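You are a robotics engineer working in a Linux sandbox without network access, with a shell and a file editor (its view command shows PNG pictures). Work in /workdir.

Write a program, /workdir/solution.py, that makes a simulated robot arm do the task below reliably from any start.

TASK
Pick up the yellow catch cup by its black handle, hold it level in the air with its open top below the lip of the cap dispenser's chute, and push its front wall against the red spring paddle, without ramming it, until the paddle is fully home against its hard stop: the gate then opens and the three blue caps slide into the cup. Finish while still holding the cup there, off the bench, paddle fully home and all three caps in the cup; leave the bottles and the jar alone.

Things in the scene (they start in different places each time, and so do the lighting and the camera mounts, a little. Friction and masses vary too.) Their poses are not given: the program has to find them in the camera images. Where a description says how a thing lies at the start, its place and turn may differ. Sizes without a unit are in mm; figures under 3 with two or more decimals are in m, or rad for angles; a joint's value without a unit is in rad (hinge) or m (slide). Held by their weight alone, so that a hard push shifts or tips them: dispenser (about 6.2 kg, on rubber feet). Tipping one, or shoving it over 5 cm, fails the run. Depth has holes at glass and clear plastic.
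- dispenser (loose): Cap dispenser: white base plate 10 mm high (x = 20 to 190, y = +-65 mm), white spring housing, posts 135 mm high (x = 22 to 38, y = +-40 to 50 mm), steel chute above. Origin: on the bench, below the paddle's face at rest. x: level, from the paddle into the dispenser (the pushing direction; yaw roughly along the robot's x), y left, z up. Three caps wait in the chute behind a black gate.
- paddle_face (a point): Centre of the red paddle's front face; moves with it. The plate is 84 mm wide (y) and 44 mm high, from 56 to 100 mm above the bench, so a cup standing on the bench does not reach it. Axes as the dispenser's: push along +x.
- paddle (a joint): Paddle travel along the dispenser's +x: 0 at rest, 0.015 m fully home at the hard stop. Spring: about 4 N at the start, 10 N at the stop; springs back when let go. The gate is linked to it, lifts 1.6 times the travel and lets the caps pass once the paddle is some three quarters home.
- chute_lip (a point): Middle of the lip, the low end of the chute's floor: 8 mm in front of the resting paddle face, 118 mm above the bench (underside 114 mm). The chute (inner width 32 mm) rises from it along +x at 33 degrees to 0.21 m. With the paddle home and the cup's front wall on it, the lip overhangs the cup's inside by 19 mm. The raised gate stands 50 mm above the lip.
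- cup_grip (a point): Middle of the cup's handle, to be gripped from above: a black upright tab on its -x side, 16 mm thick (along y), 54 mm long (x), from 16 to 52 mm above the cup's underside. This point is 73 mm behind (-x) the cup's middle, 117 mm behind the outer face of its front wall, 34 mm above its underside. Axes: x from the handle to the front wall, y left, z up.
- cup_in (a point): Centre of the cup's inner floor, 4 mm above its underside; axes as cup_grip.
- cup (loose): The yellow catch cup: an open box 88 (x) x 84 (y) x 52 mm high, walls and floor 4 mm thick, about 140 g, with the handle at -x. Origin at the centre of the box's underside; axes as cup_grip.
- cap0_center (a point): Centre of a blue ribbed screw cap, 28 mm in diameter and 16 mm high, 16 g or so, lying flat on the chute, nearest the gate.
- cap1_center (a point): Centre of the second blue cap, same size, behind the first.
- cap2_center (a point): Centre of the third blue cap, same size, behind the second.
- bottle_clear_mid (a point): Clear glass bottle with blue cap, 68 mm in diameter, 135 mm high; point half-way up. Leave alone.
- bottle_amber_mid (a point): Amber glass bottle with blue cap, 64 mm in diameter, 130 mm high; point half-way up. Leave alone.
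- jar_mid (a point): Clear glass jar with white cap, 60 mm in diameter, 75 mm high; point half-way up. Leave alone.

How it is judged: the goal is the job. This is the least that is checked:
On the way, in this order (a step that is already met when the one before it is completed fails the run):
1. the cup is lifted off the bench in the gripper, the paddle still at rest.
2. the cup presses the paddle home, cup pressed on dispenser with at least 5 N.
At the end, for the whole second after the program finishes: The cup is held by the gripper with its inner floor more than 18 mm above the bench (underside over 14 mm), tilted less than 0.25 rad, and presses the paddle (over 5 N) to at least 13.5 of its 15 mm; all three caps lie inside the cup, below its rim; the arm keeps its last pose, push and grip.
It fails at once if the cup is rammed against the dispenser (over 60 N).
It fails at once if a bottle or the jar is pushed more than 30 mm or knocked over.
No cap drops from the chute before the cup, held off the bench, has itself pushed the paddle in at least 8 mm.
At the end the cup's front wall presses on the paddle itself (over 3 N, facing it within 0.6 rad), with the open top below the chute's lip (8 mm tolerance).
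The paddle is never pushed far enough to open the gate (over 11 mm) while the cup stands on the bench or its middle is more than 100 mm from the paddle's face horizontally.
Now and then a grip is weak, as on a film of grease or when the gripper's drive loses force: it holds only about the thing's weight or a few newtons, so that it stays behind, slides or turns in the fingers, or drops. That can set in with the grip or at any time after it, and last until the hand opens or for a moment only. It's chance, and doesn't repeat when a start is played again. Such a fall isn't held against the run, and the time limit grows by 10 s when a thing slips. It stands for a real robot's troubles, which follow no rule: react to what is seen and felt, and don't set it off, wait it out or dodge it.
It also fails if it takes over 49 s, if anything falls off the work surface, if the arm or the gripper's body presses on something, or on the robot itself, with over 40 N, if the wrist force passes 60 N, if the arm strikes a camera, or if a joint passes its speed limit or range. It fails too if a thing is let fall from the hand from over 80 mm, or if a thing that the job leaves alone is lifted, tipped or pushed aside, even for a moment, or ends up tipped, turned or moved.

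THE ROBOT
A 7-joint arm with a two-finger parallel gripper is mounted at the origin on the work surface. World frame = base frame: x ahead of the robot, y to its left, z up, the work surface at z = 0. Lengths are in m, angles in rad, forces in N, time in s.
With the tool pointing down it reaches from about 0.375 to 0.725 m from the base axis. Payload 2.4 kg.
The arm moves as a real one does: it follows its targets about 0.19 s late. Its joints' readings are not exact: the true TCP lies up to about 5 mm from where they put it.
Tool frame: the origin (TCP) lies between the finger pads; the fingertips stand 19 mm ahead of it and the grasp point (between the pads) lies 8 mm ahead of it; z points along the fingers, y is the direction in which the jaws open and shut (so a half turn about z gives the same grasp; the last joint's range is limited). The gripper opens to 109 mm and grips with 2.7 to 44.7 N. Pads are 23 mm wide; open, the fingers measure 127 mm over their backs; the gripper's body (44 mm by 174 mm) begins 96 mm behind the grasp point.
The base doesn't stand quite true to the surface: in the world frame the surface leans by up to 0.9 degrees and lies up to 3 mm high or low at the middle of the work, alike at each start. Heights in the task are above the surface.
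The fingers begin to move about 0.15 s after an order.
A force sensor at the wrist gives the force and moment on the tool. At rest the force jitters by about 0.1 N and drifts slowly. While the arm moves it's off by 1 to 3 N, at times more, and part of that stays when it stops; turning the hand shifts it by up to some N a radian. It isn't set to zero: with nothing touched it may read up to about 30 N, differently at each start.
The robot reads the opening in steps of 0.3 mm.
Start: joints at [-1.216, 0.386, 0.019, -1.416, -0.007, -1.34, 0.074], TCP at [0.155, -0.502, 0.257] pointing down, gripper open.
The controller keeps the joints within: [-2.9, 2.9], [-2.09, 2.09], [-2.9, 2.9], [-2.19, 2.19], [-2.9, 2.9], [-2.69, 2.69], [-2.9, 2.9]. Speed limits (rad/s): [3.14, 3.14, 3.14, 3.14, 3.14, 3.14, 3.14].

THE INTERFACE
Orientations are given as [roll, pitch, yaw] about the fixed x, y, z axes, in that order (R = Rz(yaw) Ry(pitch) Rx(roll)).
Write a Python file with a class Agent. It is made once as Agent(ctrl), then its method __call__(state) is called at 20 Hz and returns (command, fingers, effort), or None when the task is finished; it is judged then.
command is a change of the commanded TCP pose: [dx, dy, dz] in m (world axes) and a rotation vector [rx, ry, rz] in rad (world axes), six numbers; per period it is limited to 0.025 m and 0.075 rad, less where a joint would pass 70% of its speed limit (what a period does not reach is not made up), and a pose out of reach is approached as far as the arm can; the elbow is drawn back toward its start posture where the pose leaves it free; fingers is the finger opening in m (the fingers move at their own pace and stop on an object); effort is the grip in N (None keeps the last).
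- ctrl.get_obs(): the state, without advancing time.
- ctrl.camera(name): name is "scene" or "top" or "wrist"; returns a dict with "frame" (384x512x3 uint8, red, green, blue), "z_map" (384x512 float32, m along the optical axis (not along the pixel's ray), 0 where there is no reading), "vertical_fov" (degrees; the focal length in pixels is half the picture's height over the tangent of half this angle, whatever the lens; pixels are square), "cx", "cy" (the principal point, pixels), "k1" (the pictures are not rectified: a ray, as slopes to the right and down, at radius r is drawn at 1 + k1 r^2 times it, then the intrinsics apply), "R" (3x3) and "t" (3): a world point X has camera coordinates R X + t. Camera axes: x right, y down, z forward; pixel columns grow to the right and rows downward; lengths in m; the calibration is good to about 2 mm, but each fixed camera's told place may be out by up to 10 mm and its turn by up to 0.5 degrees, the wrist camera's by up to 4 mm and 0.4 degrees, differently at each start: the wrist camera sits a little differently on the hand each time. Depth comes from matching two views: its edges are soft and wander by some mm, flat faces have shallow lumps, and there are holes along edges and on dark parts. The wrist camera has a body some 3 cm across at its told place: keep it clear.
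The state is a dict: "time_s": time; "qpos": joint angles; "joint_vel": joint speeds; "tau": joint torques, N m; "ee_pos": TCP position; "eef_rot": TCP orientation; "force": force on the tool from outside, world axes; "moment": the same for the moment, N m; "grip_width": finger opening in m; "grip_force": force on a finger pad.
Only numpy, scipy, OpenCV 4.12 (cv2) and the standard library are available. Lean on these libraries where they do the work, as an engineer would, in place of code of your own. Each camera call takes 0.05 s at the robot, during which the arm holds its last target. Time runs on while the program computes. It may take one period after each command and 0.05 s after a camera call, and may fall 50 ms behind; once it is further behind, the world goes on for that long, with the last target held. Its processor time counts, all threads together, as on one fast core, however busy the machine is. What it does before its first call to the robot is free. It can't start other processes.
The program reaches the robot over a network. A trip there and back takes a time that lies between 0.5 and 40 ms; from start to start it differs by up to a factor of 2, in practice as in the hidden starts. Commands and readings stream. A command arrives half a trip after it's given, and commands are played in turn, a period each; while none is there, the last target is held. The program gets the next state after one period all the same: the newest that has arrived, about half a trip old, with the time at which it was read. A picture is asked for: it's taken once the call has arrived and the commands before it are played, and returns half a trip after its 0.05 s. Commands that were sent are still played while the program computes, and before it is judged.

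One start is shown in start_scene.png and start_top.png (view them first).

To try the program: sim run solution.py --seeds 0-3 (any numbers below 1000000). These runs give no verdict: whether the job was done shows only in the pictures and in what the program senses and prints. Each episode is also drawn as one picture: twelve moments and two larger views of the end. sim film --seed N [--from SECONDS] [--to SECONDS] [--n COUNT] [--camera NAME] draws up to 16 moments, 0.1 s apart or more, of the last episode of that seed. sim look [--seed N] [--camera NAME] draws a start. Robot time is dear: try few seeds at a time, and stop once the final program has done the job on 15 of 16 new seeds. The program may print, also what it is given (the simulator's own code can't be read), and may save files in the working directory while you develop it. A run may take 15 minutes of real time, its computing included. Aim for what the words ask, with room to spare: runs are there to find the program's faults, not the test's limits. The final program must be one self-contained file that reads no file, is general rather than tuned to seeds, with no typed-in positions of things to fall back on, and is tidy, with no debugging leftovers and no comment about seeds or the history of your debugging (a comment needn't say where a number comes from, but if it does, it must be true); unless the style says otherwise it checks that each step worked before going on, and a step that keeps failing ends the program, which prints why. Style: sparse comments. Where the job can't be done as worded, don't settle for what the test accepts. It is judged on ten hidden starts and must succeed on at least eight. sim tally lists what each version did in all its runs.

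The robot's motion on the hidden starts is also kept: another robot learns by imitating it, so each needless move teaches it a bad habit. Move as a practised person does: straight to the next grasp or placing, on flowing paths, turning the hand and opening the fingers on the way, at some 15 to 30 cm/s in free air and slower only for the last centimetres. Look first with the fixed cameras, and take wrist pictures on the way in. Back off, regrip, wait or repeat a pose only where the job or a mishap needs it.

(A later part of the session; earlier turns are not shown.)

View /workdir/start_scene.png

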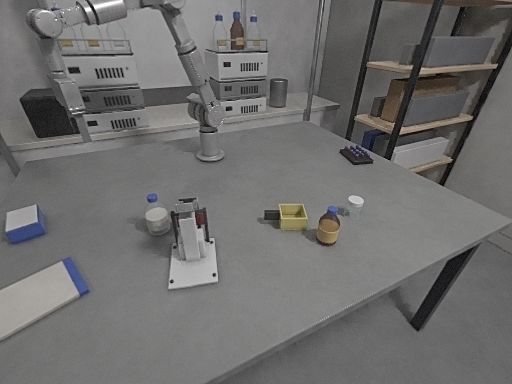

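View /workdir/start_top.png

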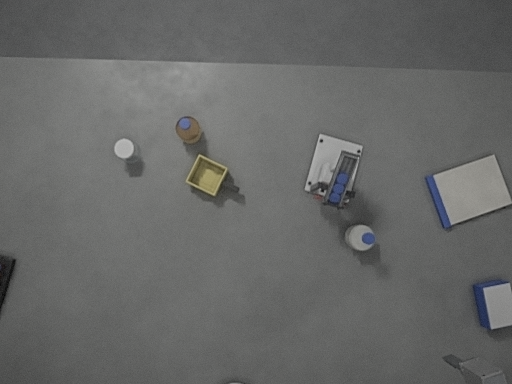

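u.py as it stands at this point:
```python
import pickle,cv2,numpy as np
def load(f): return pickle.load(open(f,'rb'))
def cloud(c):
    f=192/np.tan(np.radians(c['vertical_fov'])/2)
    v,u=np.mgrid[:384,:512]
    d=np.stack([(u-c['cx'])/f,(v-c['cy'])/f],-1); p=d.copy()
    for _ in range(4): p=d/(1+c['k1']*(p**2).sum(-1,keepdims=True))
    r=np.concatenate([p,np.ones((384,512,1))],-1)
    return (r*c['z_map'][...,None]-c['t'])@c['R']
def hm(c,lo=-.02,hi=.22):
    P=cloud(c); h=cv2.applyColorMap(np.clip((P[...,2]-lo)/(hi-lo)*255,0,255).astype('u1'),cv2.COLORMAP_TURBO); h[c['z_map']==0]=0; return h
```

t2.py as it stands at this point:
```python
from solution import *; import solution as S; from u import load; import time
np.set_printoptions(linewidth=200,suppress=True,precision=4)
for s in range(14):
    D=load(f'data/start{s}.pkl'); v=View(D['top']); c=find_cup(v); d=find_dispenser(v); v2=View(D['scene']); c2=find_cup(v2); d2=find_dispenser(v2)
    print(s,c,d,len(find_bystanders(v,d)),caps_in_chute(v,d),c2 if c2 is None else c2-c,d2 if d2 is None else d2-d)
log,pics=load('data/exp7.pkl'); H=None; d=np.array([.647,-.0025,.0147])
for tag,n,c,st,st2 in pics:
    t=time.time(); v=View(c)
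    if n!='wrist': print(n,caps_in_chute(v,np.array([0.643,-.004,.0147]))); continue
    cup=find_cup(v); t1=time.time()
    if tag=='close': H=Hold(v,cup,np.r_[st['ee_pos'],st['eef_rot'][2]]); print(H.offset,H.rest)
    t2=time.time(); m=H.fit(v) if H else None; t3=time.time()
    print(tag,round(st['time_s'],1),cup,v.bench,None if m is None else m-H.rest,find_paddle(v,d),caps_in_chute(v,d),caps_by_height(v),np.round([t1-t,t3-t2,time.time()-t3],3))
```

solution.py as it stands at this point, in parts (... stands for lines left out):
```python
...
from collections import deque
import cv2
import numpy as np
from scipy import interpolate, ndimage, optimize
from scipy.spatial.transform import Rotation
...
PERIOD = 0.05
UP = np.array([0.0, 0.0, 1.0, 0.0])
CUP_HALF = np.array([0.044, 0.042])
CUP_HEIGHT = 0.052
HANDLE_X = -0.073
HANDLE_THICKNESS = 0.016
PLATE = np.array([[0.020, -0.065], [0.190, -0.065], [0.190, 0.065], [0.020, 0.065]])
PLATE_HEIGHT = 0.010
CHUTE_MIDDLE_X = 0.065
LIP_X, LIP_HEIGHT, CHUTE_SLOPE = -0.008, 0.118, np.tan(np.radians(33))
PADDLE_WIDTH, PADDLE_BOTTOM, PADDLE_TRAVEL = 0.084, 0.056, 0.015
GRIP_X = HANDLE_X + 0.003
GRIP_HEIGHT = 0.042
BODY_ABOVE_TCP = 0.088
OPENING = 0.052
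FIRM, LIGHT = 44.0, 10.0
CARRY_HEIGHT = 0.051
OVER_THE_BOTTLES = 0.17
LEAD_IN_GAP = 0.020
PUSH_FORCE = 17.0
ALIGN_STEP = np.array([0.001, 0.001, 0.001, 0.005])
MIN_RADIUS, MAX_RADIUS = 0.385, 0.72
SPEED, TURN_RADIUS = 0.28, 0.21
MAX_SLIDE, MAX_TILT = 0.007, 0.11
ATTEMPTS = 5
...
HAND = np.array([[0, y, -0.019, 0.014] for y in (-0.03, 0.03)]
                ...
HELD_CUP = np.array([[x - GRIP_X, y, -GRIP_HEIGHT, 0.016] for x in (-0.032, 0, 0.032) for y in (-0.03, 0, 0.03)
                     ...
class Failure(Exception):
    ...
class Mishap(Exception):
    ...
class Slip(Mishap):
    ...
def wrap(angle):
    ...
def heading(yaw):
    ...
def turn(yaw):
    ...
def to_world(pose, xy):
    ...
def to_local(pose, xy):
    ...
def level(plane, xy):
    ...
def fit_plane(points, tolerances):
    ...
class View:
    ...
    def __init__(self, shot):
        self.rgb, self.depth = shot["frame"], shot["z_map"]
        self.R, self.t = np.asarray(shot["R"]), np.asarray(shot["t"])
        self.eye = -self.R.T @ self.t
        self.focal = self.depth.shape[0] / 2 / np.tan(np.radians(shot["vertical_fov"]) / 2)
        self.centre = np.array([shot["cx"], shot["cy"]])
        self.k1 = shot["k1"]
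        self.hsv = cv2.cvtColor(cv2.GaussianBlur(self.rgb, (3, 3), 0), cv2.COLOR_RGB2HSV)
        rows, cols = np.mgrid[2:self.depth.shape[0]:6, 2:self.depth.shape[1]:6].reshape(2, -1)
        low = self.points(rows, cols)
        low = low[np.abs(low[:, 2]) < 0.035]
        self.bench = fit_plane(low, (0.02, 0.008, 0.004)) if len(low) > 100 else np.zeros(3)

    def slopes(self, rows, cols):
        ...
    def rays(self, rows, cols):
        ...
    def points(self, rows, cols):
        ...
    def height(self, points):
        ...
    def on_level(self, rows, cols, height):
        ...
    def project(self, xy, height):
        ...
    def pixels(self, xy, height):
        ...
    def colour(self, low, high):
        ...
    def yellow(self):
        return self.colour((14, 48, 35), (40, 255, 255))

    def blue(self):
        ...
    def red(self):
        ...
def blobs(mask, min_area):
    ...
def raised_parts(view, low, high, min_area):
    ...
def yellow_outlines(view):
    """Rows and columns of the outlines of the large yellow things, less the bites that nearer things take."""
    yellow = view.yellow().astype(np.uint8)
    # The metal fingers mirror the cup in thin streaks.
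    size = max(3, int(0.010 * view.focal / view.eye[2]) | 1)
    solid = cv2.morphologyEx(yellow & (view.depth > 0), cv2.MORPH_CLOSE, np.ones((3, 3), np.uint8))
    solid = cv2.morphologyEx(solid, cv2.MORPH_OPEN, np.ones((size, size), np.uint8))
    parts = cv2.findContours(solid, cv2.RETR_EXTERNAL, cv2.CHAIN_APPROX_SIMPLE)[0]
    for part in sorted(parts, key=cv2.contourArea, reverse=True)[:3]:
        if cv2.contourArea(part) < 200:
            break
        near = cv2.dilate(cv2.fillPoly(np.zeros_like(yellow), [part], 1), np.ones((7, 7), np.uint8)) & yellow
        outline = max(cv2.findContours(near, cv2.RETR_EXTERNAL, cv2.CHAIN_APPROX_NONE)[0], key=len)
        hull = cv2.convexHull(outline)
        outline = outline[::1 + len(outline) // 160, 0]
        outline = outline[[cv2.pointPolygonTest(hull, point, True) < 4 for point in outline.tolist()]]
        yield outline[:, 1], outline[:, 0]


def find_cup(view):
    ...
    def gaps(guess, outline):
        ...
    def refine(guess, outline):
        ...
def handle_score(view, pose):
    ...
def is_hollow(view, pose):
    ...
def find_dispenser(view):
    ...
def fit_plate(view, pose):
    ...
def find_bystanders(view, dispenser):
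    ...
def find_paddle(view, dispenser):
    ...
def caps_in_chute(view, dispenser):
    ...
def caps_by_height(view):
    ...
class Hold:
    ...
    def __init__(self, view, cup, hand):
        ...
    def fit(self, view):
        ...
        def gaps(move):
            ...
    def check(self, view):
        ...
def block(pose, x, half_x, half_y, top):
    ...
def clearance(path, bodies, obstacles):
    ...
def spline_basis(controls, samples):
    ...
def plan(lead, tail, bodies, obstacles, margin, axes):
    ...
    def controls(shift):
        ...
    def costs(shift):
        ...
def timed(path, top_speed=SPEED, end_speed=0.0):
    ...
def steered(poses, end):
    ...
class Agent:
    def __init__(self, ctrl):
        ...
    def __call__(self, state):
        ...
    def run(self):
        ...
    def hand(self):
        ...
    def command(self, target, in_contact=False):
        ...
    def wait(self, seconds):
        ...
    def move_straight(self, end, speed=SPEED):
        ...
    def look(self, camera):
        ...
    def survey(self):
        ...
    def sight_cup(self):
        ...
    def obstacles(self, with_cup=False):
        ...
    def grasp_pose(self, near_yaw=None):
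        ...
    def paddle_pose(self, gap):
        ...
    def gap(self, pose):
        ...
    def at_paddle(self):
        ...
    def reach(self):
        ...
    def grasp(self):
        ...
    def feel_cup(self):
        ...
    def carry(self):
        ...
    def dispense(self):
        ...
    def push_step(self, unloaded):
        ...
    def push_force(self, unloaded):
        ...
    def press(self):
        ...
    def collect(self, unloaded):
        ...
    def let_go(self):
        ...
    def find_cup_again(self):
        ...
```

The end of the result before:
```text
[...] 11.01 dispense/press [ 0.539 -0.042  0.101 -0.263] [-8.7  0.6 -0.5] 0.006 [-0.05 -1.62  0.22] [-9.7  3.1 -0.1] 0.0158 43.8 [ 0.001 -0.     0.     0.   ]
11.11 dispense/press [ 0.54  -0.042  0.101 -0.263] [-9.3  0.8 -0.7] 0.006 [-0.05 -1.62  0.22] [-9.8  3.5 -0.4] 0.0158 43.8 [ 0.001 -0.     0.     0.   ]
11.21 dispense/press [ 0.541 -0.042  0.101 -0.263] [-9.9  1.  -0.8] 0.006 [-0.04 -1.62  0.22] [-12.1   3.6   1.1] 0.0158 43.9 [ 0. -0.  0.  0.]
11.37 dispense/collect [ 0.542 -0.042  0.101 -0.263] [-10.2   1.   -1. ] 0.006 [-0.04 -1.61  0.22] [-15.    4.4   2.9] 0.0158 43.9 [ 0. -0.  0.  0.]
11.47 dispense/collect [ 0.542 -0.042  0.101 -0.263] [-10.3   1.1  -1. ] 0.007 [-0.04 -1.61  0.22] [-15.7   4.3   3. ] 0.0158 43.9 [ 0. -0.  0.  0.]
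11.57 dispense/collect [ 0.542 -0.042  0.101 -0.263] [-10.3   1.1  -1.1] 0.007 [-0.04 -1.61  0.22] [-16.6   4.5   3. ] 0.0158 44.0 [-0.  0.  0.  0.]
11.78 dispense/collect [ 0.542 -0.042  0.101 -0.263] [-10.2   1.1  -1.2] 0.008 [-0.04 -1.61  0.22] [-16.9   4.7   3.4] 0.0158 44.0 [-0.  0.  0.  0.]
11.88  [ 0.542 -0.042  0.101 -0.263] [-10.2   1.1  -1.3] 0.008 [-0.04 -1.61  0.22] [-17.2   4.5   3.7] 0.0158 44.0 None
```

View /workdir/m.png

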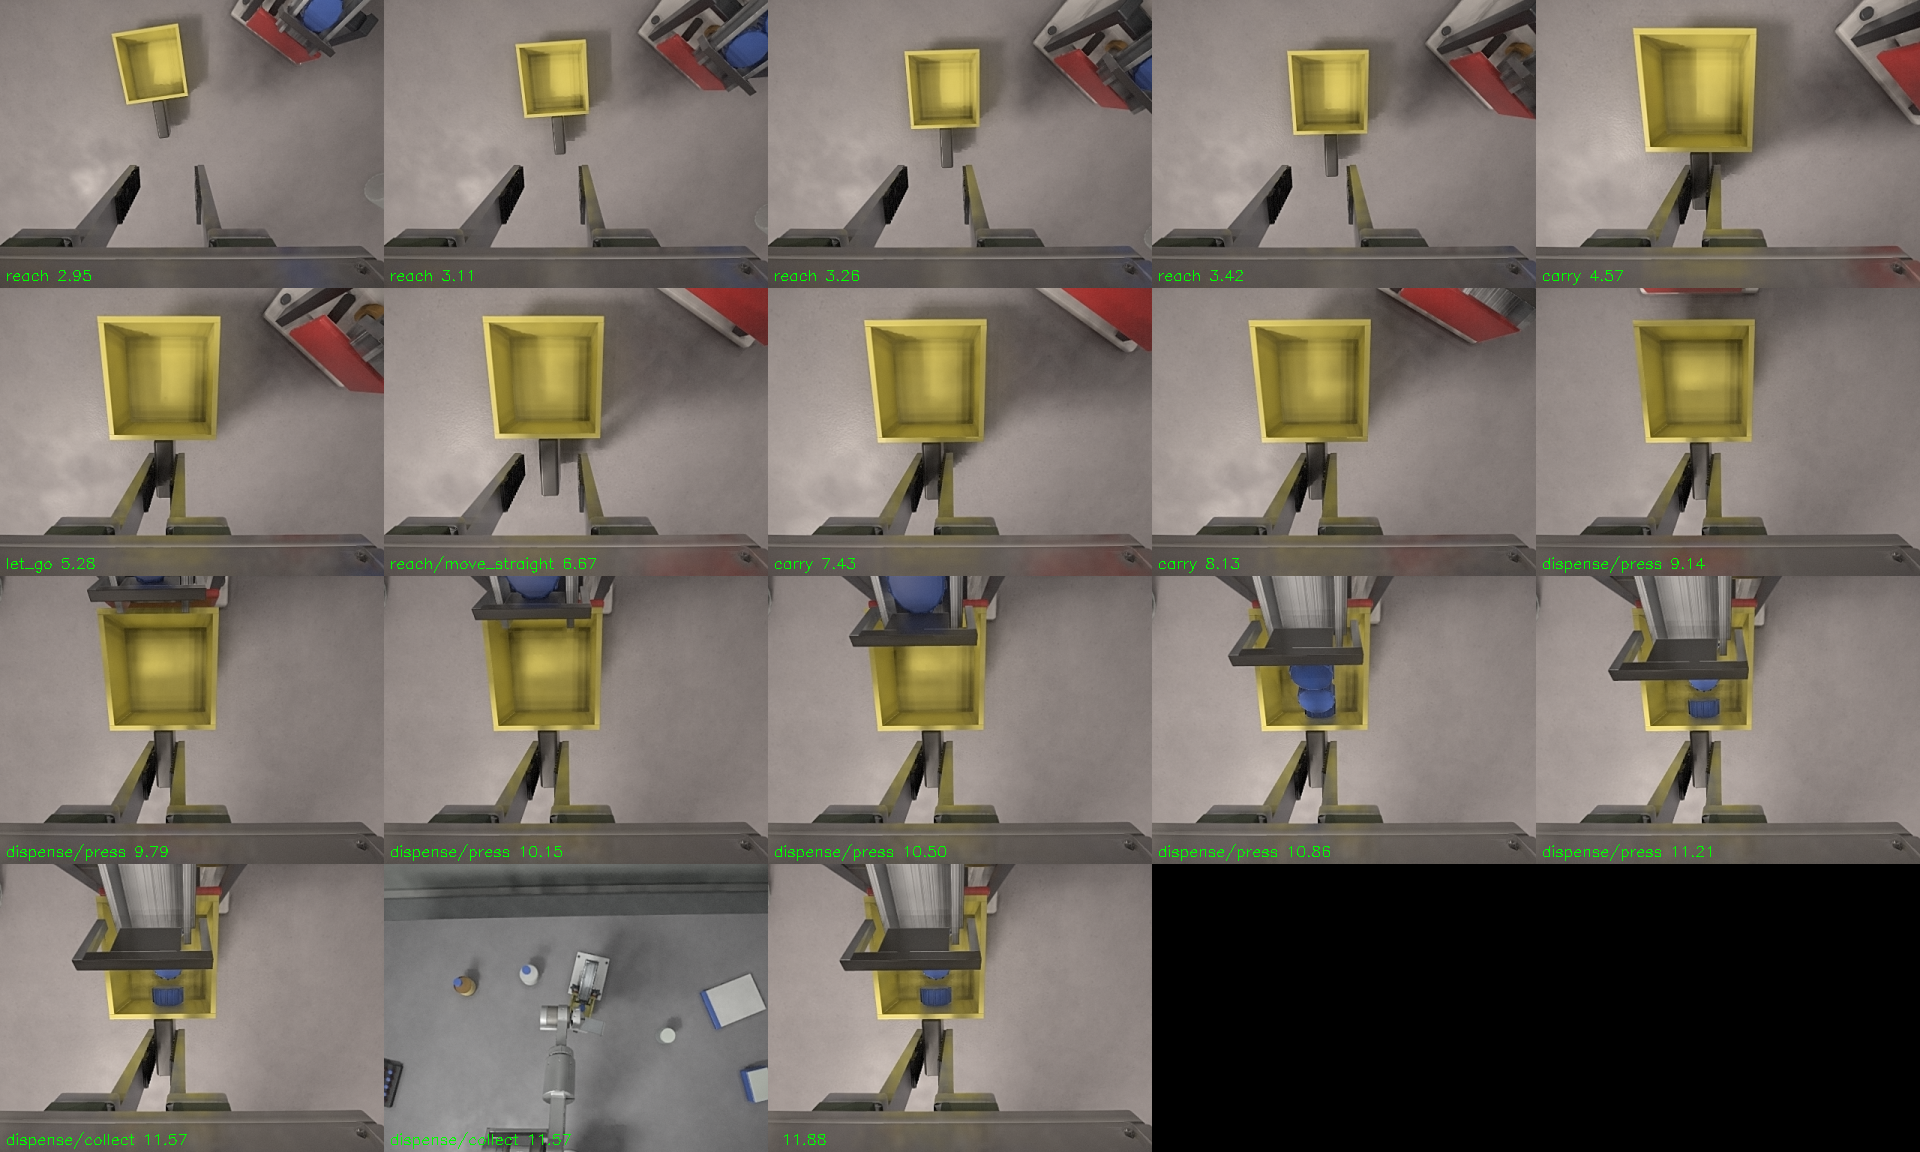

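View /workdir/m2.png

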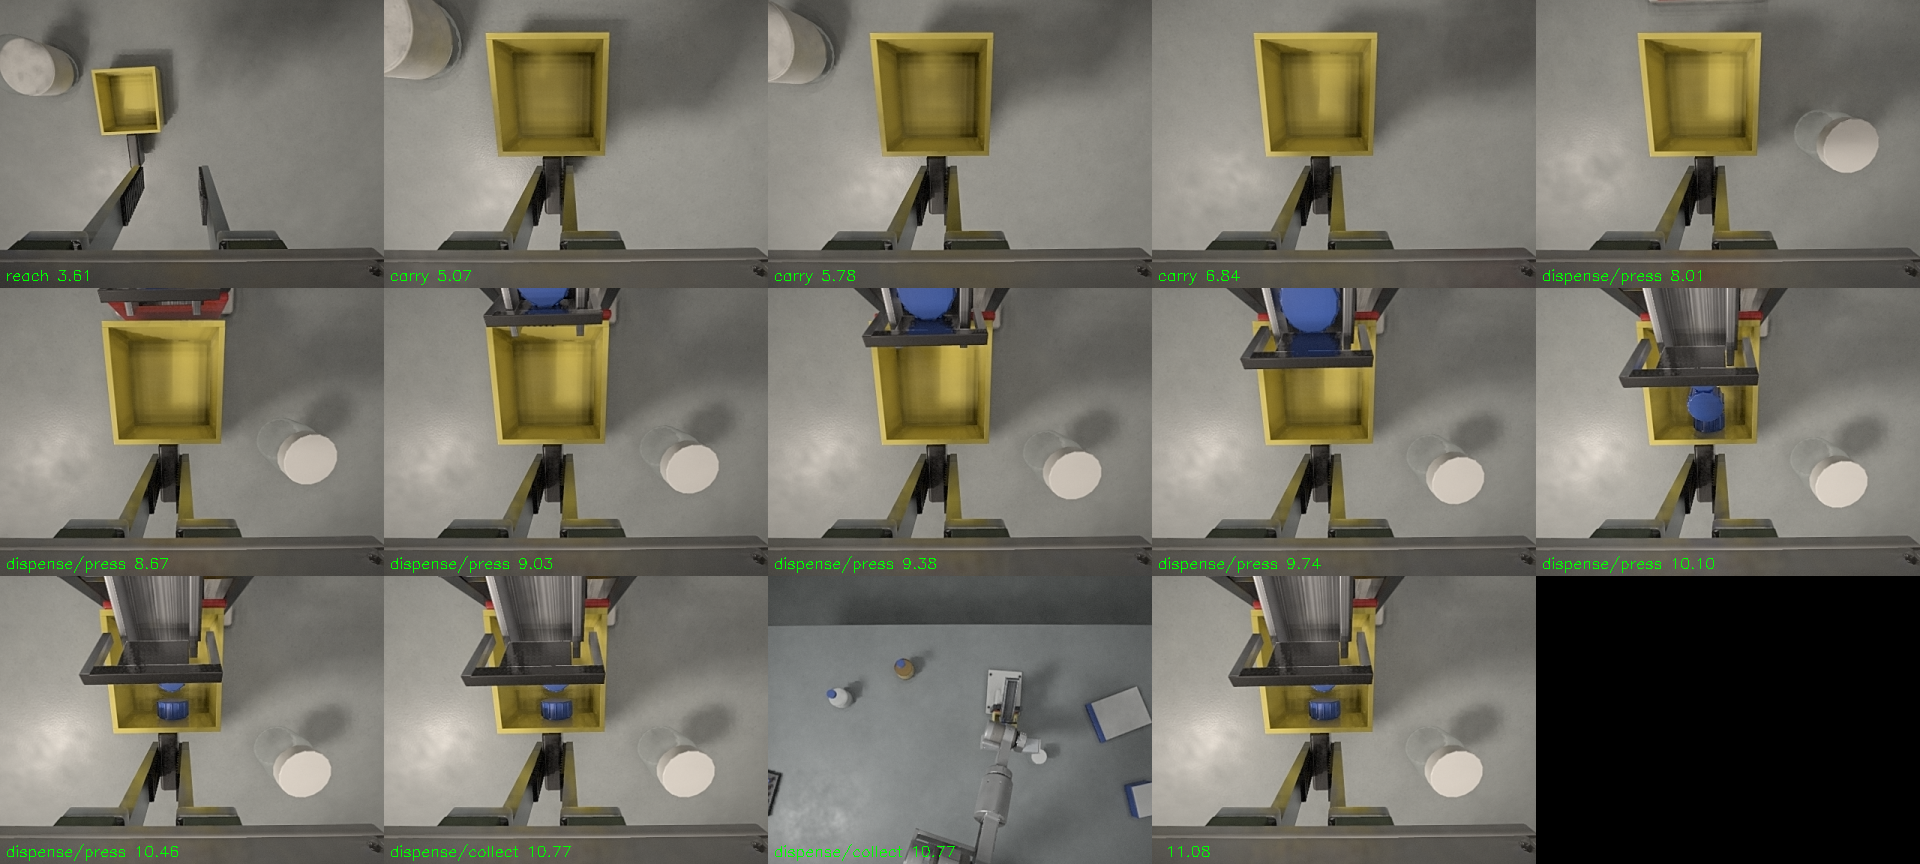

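```bash
cd /workdir; python3 - <<'E'
from solution import *; from u import load
T=[]
for s,ks in((1,(1,2,5,6)),(0,(1,2,9,13))):
  log,pics=load(f'data/run{s}.pkl')
  for k in ks:
    v=View(pics[k][2]); im=v.rgb[...,::-1].copy(); m=v.yellow(); im[m]=im[m]*.5+[100,0,100]; im[v.depth==0]//=2
    for r,c in yellow_outlines(v): im[r,c]=(0,255,0)
    T.append(im); print(s,k,np.percentile(v.hsv[m][:,1],[5,15,25,50,90]),np.median(v.hsv[:300].reshape(-1,3),0),np.median(v.rgb[:300].reshape(-1,3),0))
cv2.imwrite('m.png',np.vstack([np.hstack(T[:4]),np.hstack(T[4:])]))
E
```

View /workdir/m.png

```text
1 1 [ 50.    55.    79.25 142.   161.  ] [  9.  24. 139.] [138. 129. 123.]
1 2 [ 50.  55.  68. 138. 156.] [  9.  24. 140.] [140. 131. 125.]
1 5 [ 51.  62.  78. 140. 173.] [ 10.  25. 147.] [147. 136. 123.]
1 6 [ 53.  66.  84. 142. 171.] [ 10.  25. 145.] [145. 134. 120.]
0 1 [ 50.  56.  62. 125. 191.] [ 23.  17. 126.] [126. 124. 117.]
0 2 [ 50.  55.  88. 150. 184.] [ 23.  18. 138.] [138. 132. 119.]
0 9 [ 51.  60.  85. 143. 187.] [ 23.  18. 135.] [133. 130. 122.]
0 13 [ 50.  56.  63.  85. 118.] [ 83.   8. 119.] [115. 118. 118.]
```

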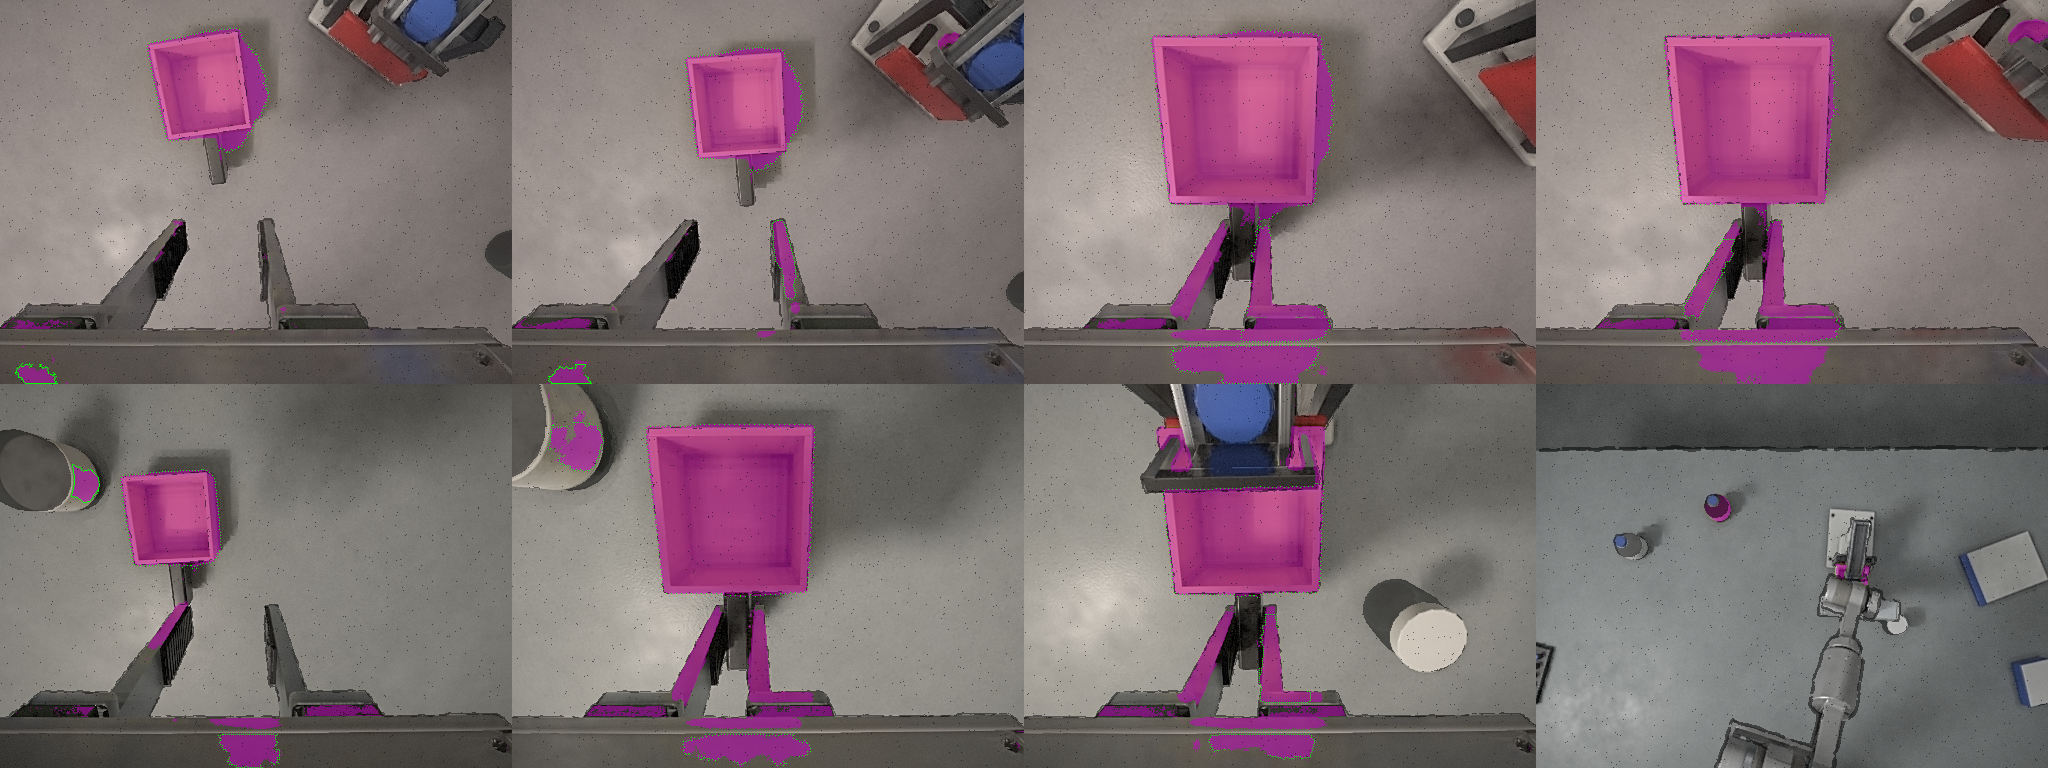

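```bash
cd /workdir; python3 - <<'E'
s=open('solution.py').read()
s=s.replace('''        self.hsv = cv2.cvtColor(cv2.GaussianBlur(self.rgb, (3, 3), 0), cv2.COLOR_RGB2HSV)
''','''        grey = np.median(self.rgb[::8, ::8], (0, 1))
        balanced = cv2.transform(cv2.GaussianBlur(self.rgb, (3, 3), 0), np.diag(grey.mean() / grey))
        self.hsv = cv2.cvtColor(balanced, cv2.COLOR_RGB2HSV)
''')
s=s.replace('''        return self.colour((14, 48, 35), (40, 255, 255))
''','''        """The cup's colour, without the fainter glow that it throws on the bench and the fingers."""
        chroma = cv2.multiply(self.hsv[..., 1], self.hsv[..., 2], scale=1 / 255)
        strong = self.colour((14, 80, 35), (40, 255, 255))
        if not strong.any():
            return strong
        return self.colour((14, 35, 25), (40, 255, 255)) & (chroma > 0.5 * np.median(chroma[strong]))
''')
s=s.replace("    # The metal fingers mirror the cup in thin streaks.\n","")
open('solution.py','w').write(s)
E
cat > t4.py <<'E'
from solution import *; from u import load; import sys
np.set_printoptions(linewidth=200,suppress=True,precision=4)
T=[]
for s in map(int,sys.argv[1:]):
  log,pics=load(f'data/run{s}.pkl'); H=None; print('seed',s); prev=''
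  for k,(i,n,c,st) in enumerate(pics):
    v=View(c); ph=log[min(i,len(log)-1)][2]
    if n=='top': 
        if k==0: print('  top',find_cup(v))
        continue
    if log[i-1][2]=='grasp': cup=find_cup(v); H=Hold(v,cup,np.r_[st['ee_pos'],st['eef_rot'][2]]); print('  hold',cup,H.offset,H.rest)
    elif 'reach' in ph: print('  reach',find_cup(v))
    elif H: m=H.fit(v); print('  ',ph,m if m is None else m-H.rest)
    if k in(1,2,len(pics)-4,len(pics)-1):
        im=v.rgb[...,::-1].copy(); m=v.yellow(); im[m]=im[m]*.5+[100,0,100]
        for r,c in yellow_outlines(v): im[r,c]=(0,255,0)
        T.append(im[:300,60:400])
T+=[T[0]*0]*(-len(T)%4)
cv2.imwrite('m.png',np.vstack([np.hstack(T[i:i+4]) for i in range(0,len(T),4)]))
E
python3 t4.py 0 1 2 3; python3 t2.py | head -14 | cut -c1-70
```

View /workdir/m.png

```text
seed 0
  top [ 0.6116  0.3006 -0.2464]
  reach [ 0.6025  0.301  -0.2453]
  hold [ 0.6022  0.2981 -0.2347] [-0.0727  0.0004  0.0429 -0.0079] [-0.0003  0.0002 -0.0027 -0.0221 -0.0011]
   carry [ 0.      0.0002  0.0002 -0.0016 -0.0025]
   carry [ 0.0001  0.0002  0.0015  0.0109 -0.0011]
   dispense/press [0.     0.0001 0.0006 0.0073 0.0003]
   dispense/press [0.0003 0.0001 0.0008 0.011  0.    ]
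   dispense/press [-0.0024 -0.0006 -0.0087 -0.0932  0.0084]
   dispense/press [-0.0003  0.0003  0.001   0.0105  0.0027]
   dispense/press [-0.      0.0002  0.0023  0.0227  0.0057]
   dispense/press [ 0.042  -0.0498  0.1366 -0.0461 -0.0595]
   dispense/press [-0.0002 -0.      0.0029  0.0307  0.0125]
   dispense/collect [-0.0003  0.      0.0036  0.0451  0.0152]
    [-0.0004 -0.0001  0.003   0.0217  0.0172]
seed 1
  top [0.5522 0.0834 0.4527]
  reach [0.5575 0.0728 0.4594]
  reach [0.5576 0.0729 0.4611]
  reach [0.5576 0.073  0.4588]
  reach [0.5577 0.0732 0.4571]
  hold [0.5587 0.0731 0.4868] [-0.0758 -0.0033  0.043  -0.0002] [-0.0004  0.0004 -0.0042 -0.0263 -0.0023]
   let_go [-0.      0.0001  0.0003  0.0045  0.0003]
  reach [0.5552 0.0393 0.2655]
  hold [0.5555 0.0387 0.2827] [-0.0738 -0.0034  0.0434 -0.0098] [-0.0003  0.0004 -0.0034 -0.0198 -0.0014]
   carry [ 0.0001 -0.0002  0.0009  0.0126  0.0017]
   dispense/press [ 0.     -0.0002  0.0022  0.0334 -0.0009]
   dispense/press [ 0.0006 -0.0004  0.0038  0.0429  0.0009]
   dispense/press [-0.     -0.0002  0.0029  0.0419  0.0025]
   dispense/press [-0.     -0.0001  0.003   0.0438  0.0022]
   dispense/press [ 0.0479 -0.0619  0.1535 -0.0053  0.0056]
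   dispense/press [ 0.0454 -0.0601  0.1524 -0.0262 -0.056 ]
   dispense/collect [ 0.0459 -0.061   0.1546 -0.0382 -0.0629]
    [ 0.0427 -0.056   0.1416 -0.0049 -0.0344]
seed 2
  top [0.5977 0.26   0.395 ]
  reach [0.5857 0.2582 0.4008]
  hold [0.5862 0.2565 0.399 ] [-0.073  -0.0004  0.0419 -0.    ] [ 0.0002 -0.0001  0.001   0.0114  0.0016]
   carry [ 0.0001  0.      0.0002  0.0071 -0.0001]
   carry [-0.0001  0.     -0.0007 -0.0068 -0.0003]
   dispense/press [-0.0002  0.0001 -0.0012 -0.0082 -0.0012]
   dispense/press [ 0.0001  0.     -0.0005 -0.0043 -0.0006]
   dispense/press [-0.0002  0.     -0.0005  0.0045 -0.0009]
   dispense/press [-0.0002  0.     -0.0002  0.0073 -0.0015]
   dispense/press [-0.0001 -0.0002  0.0001  0.0081  0.001 ]
   dispense/press [ 0.0002 -0.0002  0.0016  0.0203  0.0007]
   dispense/collect [-0.0005 -0.0004 -0.0005 -0.0081  0.0033]
    [-0.0005 -0.0005 -0.0005 -0.0058  0.0026]
seed 3
  top [0.5775 0.1542 1.8476]
  reach [0.5756 0.161  1.8502]
  hold [0.5734 0.1613 1.8387] [-0.0733 -0.001   0.0418  0.0077] [0.0001 0.     0.0002 0.0091 0.0006]
   carry [ 0.     -0.0001  0.     -0.0002  0.001 ]
   carry [-0.0002  0.0001 -0.0007 -0.0109 -0.0027]
   dispense/press [-0.0004  0.0001 -0.0006 -0.0115 -0.0034]
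   dispense/press [ 0.0007 -0.0005  0.0023  0.014   0.0049]
   dispense/press [-0.     -0.0001  0.0012  0.012   0.0016]
   dispense/press [-0.      0.0001  0.0011  0.0113 -0.0017]
   dispense/press [-0.0001  0.0001  0.0008  0.0069 -0.002 ]
   dispense/press [-0.0001 -0.0001  0.0015  0.011  -0.0006]
   dispense/press [-0.0001 -0.0002  0.0017  0.0114  0.0005]
   dispense/collect [-0.0001 -0.0002  0.0018  0.0112  0.0006]
    [-0.0001 -0.0002  0.0017  0.0094  0.0007]
0 [ 0.6116  0.3006 -0.2464] [ 0.604  -0.207  -0.0868] 3 True None [ 0.
1 [0.5522 0.0834 0.4527] [ 0.6198 -0.0535 -0.2507] 3 True None [ 0.037
2 [0.5977 0.26   0.395 ] [ 0.6295 -0.1008 -0.3652] 3 True None [ 0.009
3 [0.5775 0.1542 1.8476] [ 0.6482 -0.1544  0.3242] 3 True [-0.0024  0.
4 [0.5551 0.1722 1.7565] [ 0.6403 -0.1735 -0.6424] 3 True [-0.0069 -0.
5 [0.5308 0.1614 1.1556] [ 0.6449  0.0047 -0.3087] 3 True None [ 0.027
6 [ 0.6675  0.1604 -1.6192] [ 0.572  -0.0883 -0.0949] 3 True None [0.0
7 [0.4423 0.1228 3.0344] [ 0.6432 -0.0036  0.0099] 3 True None [ 0.022
8 [0.393  0.3415 1.543 ] [0.623  0.0073 0.0549] 3 True None [ 0.0336  
9 [ 0.4916  0.1489 -0.8961] [ 0.5967 -0.1362  0.197 ] 3 True None [0.0
10 [0.5803 0.3196 1.6242] [ 0.6314 -0.2378 -0.4189] 3 True None [ 0.03
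11 [ 0.4288  0.2209 -1.2071] [ 0.4978 -0.174  -0.6018] 3 True None [ 0
12 [ 0.4429  0.1937 -0.2807] [ 0.5727 -0.1392 -0.1437] 3 True None [ 0
13 [ 0.6643  0.2514 -0.1172] [ 0.6469 -0.1192  0.1364] 3 True None [ 0
```

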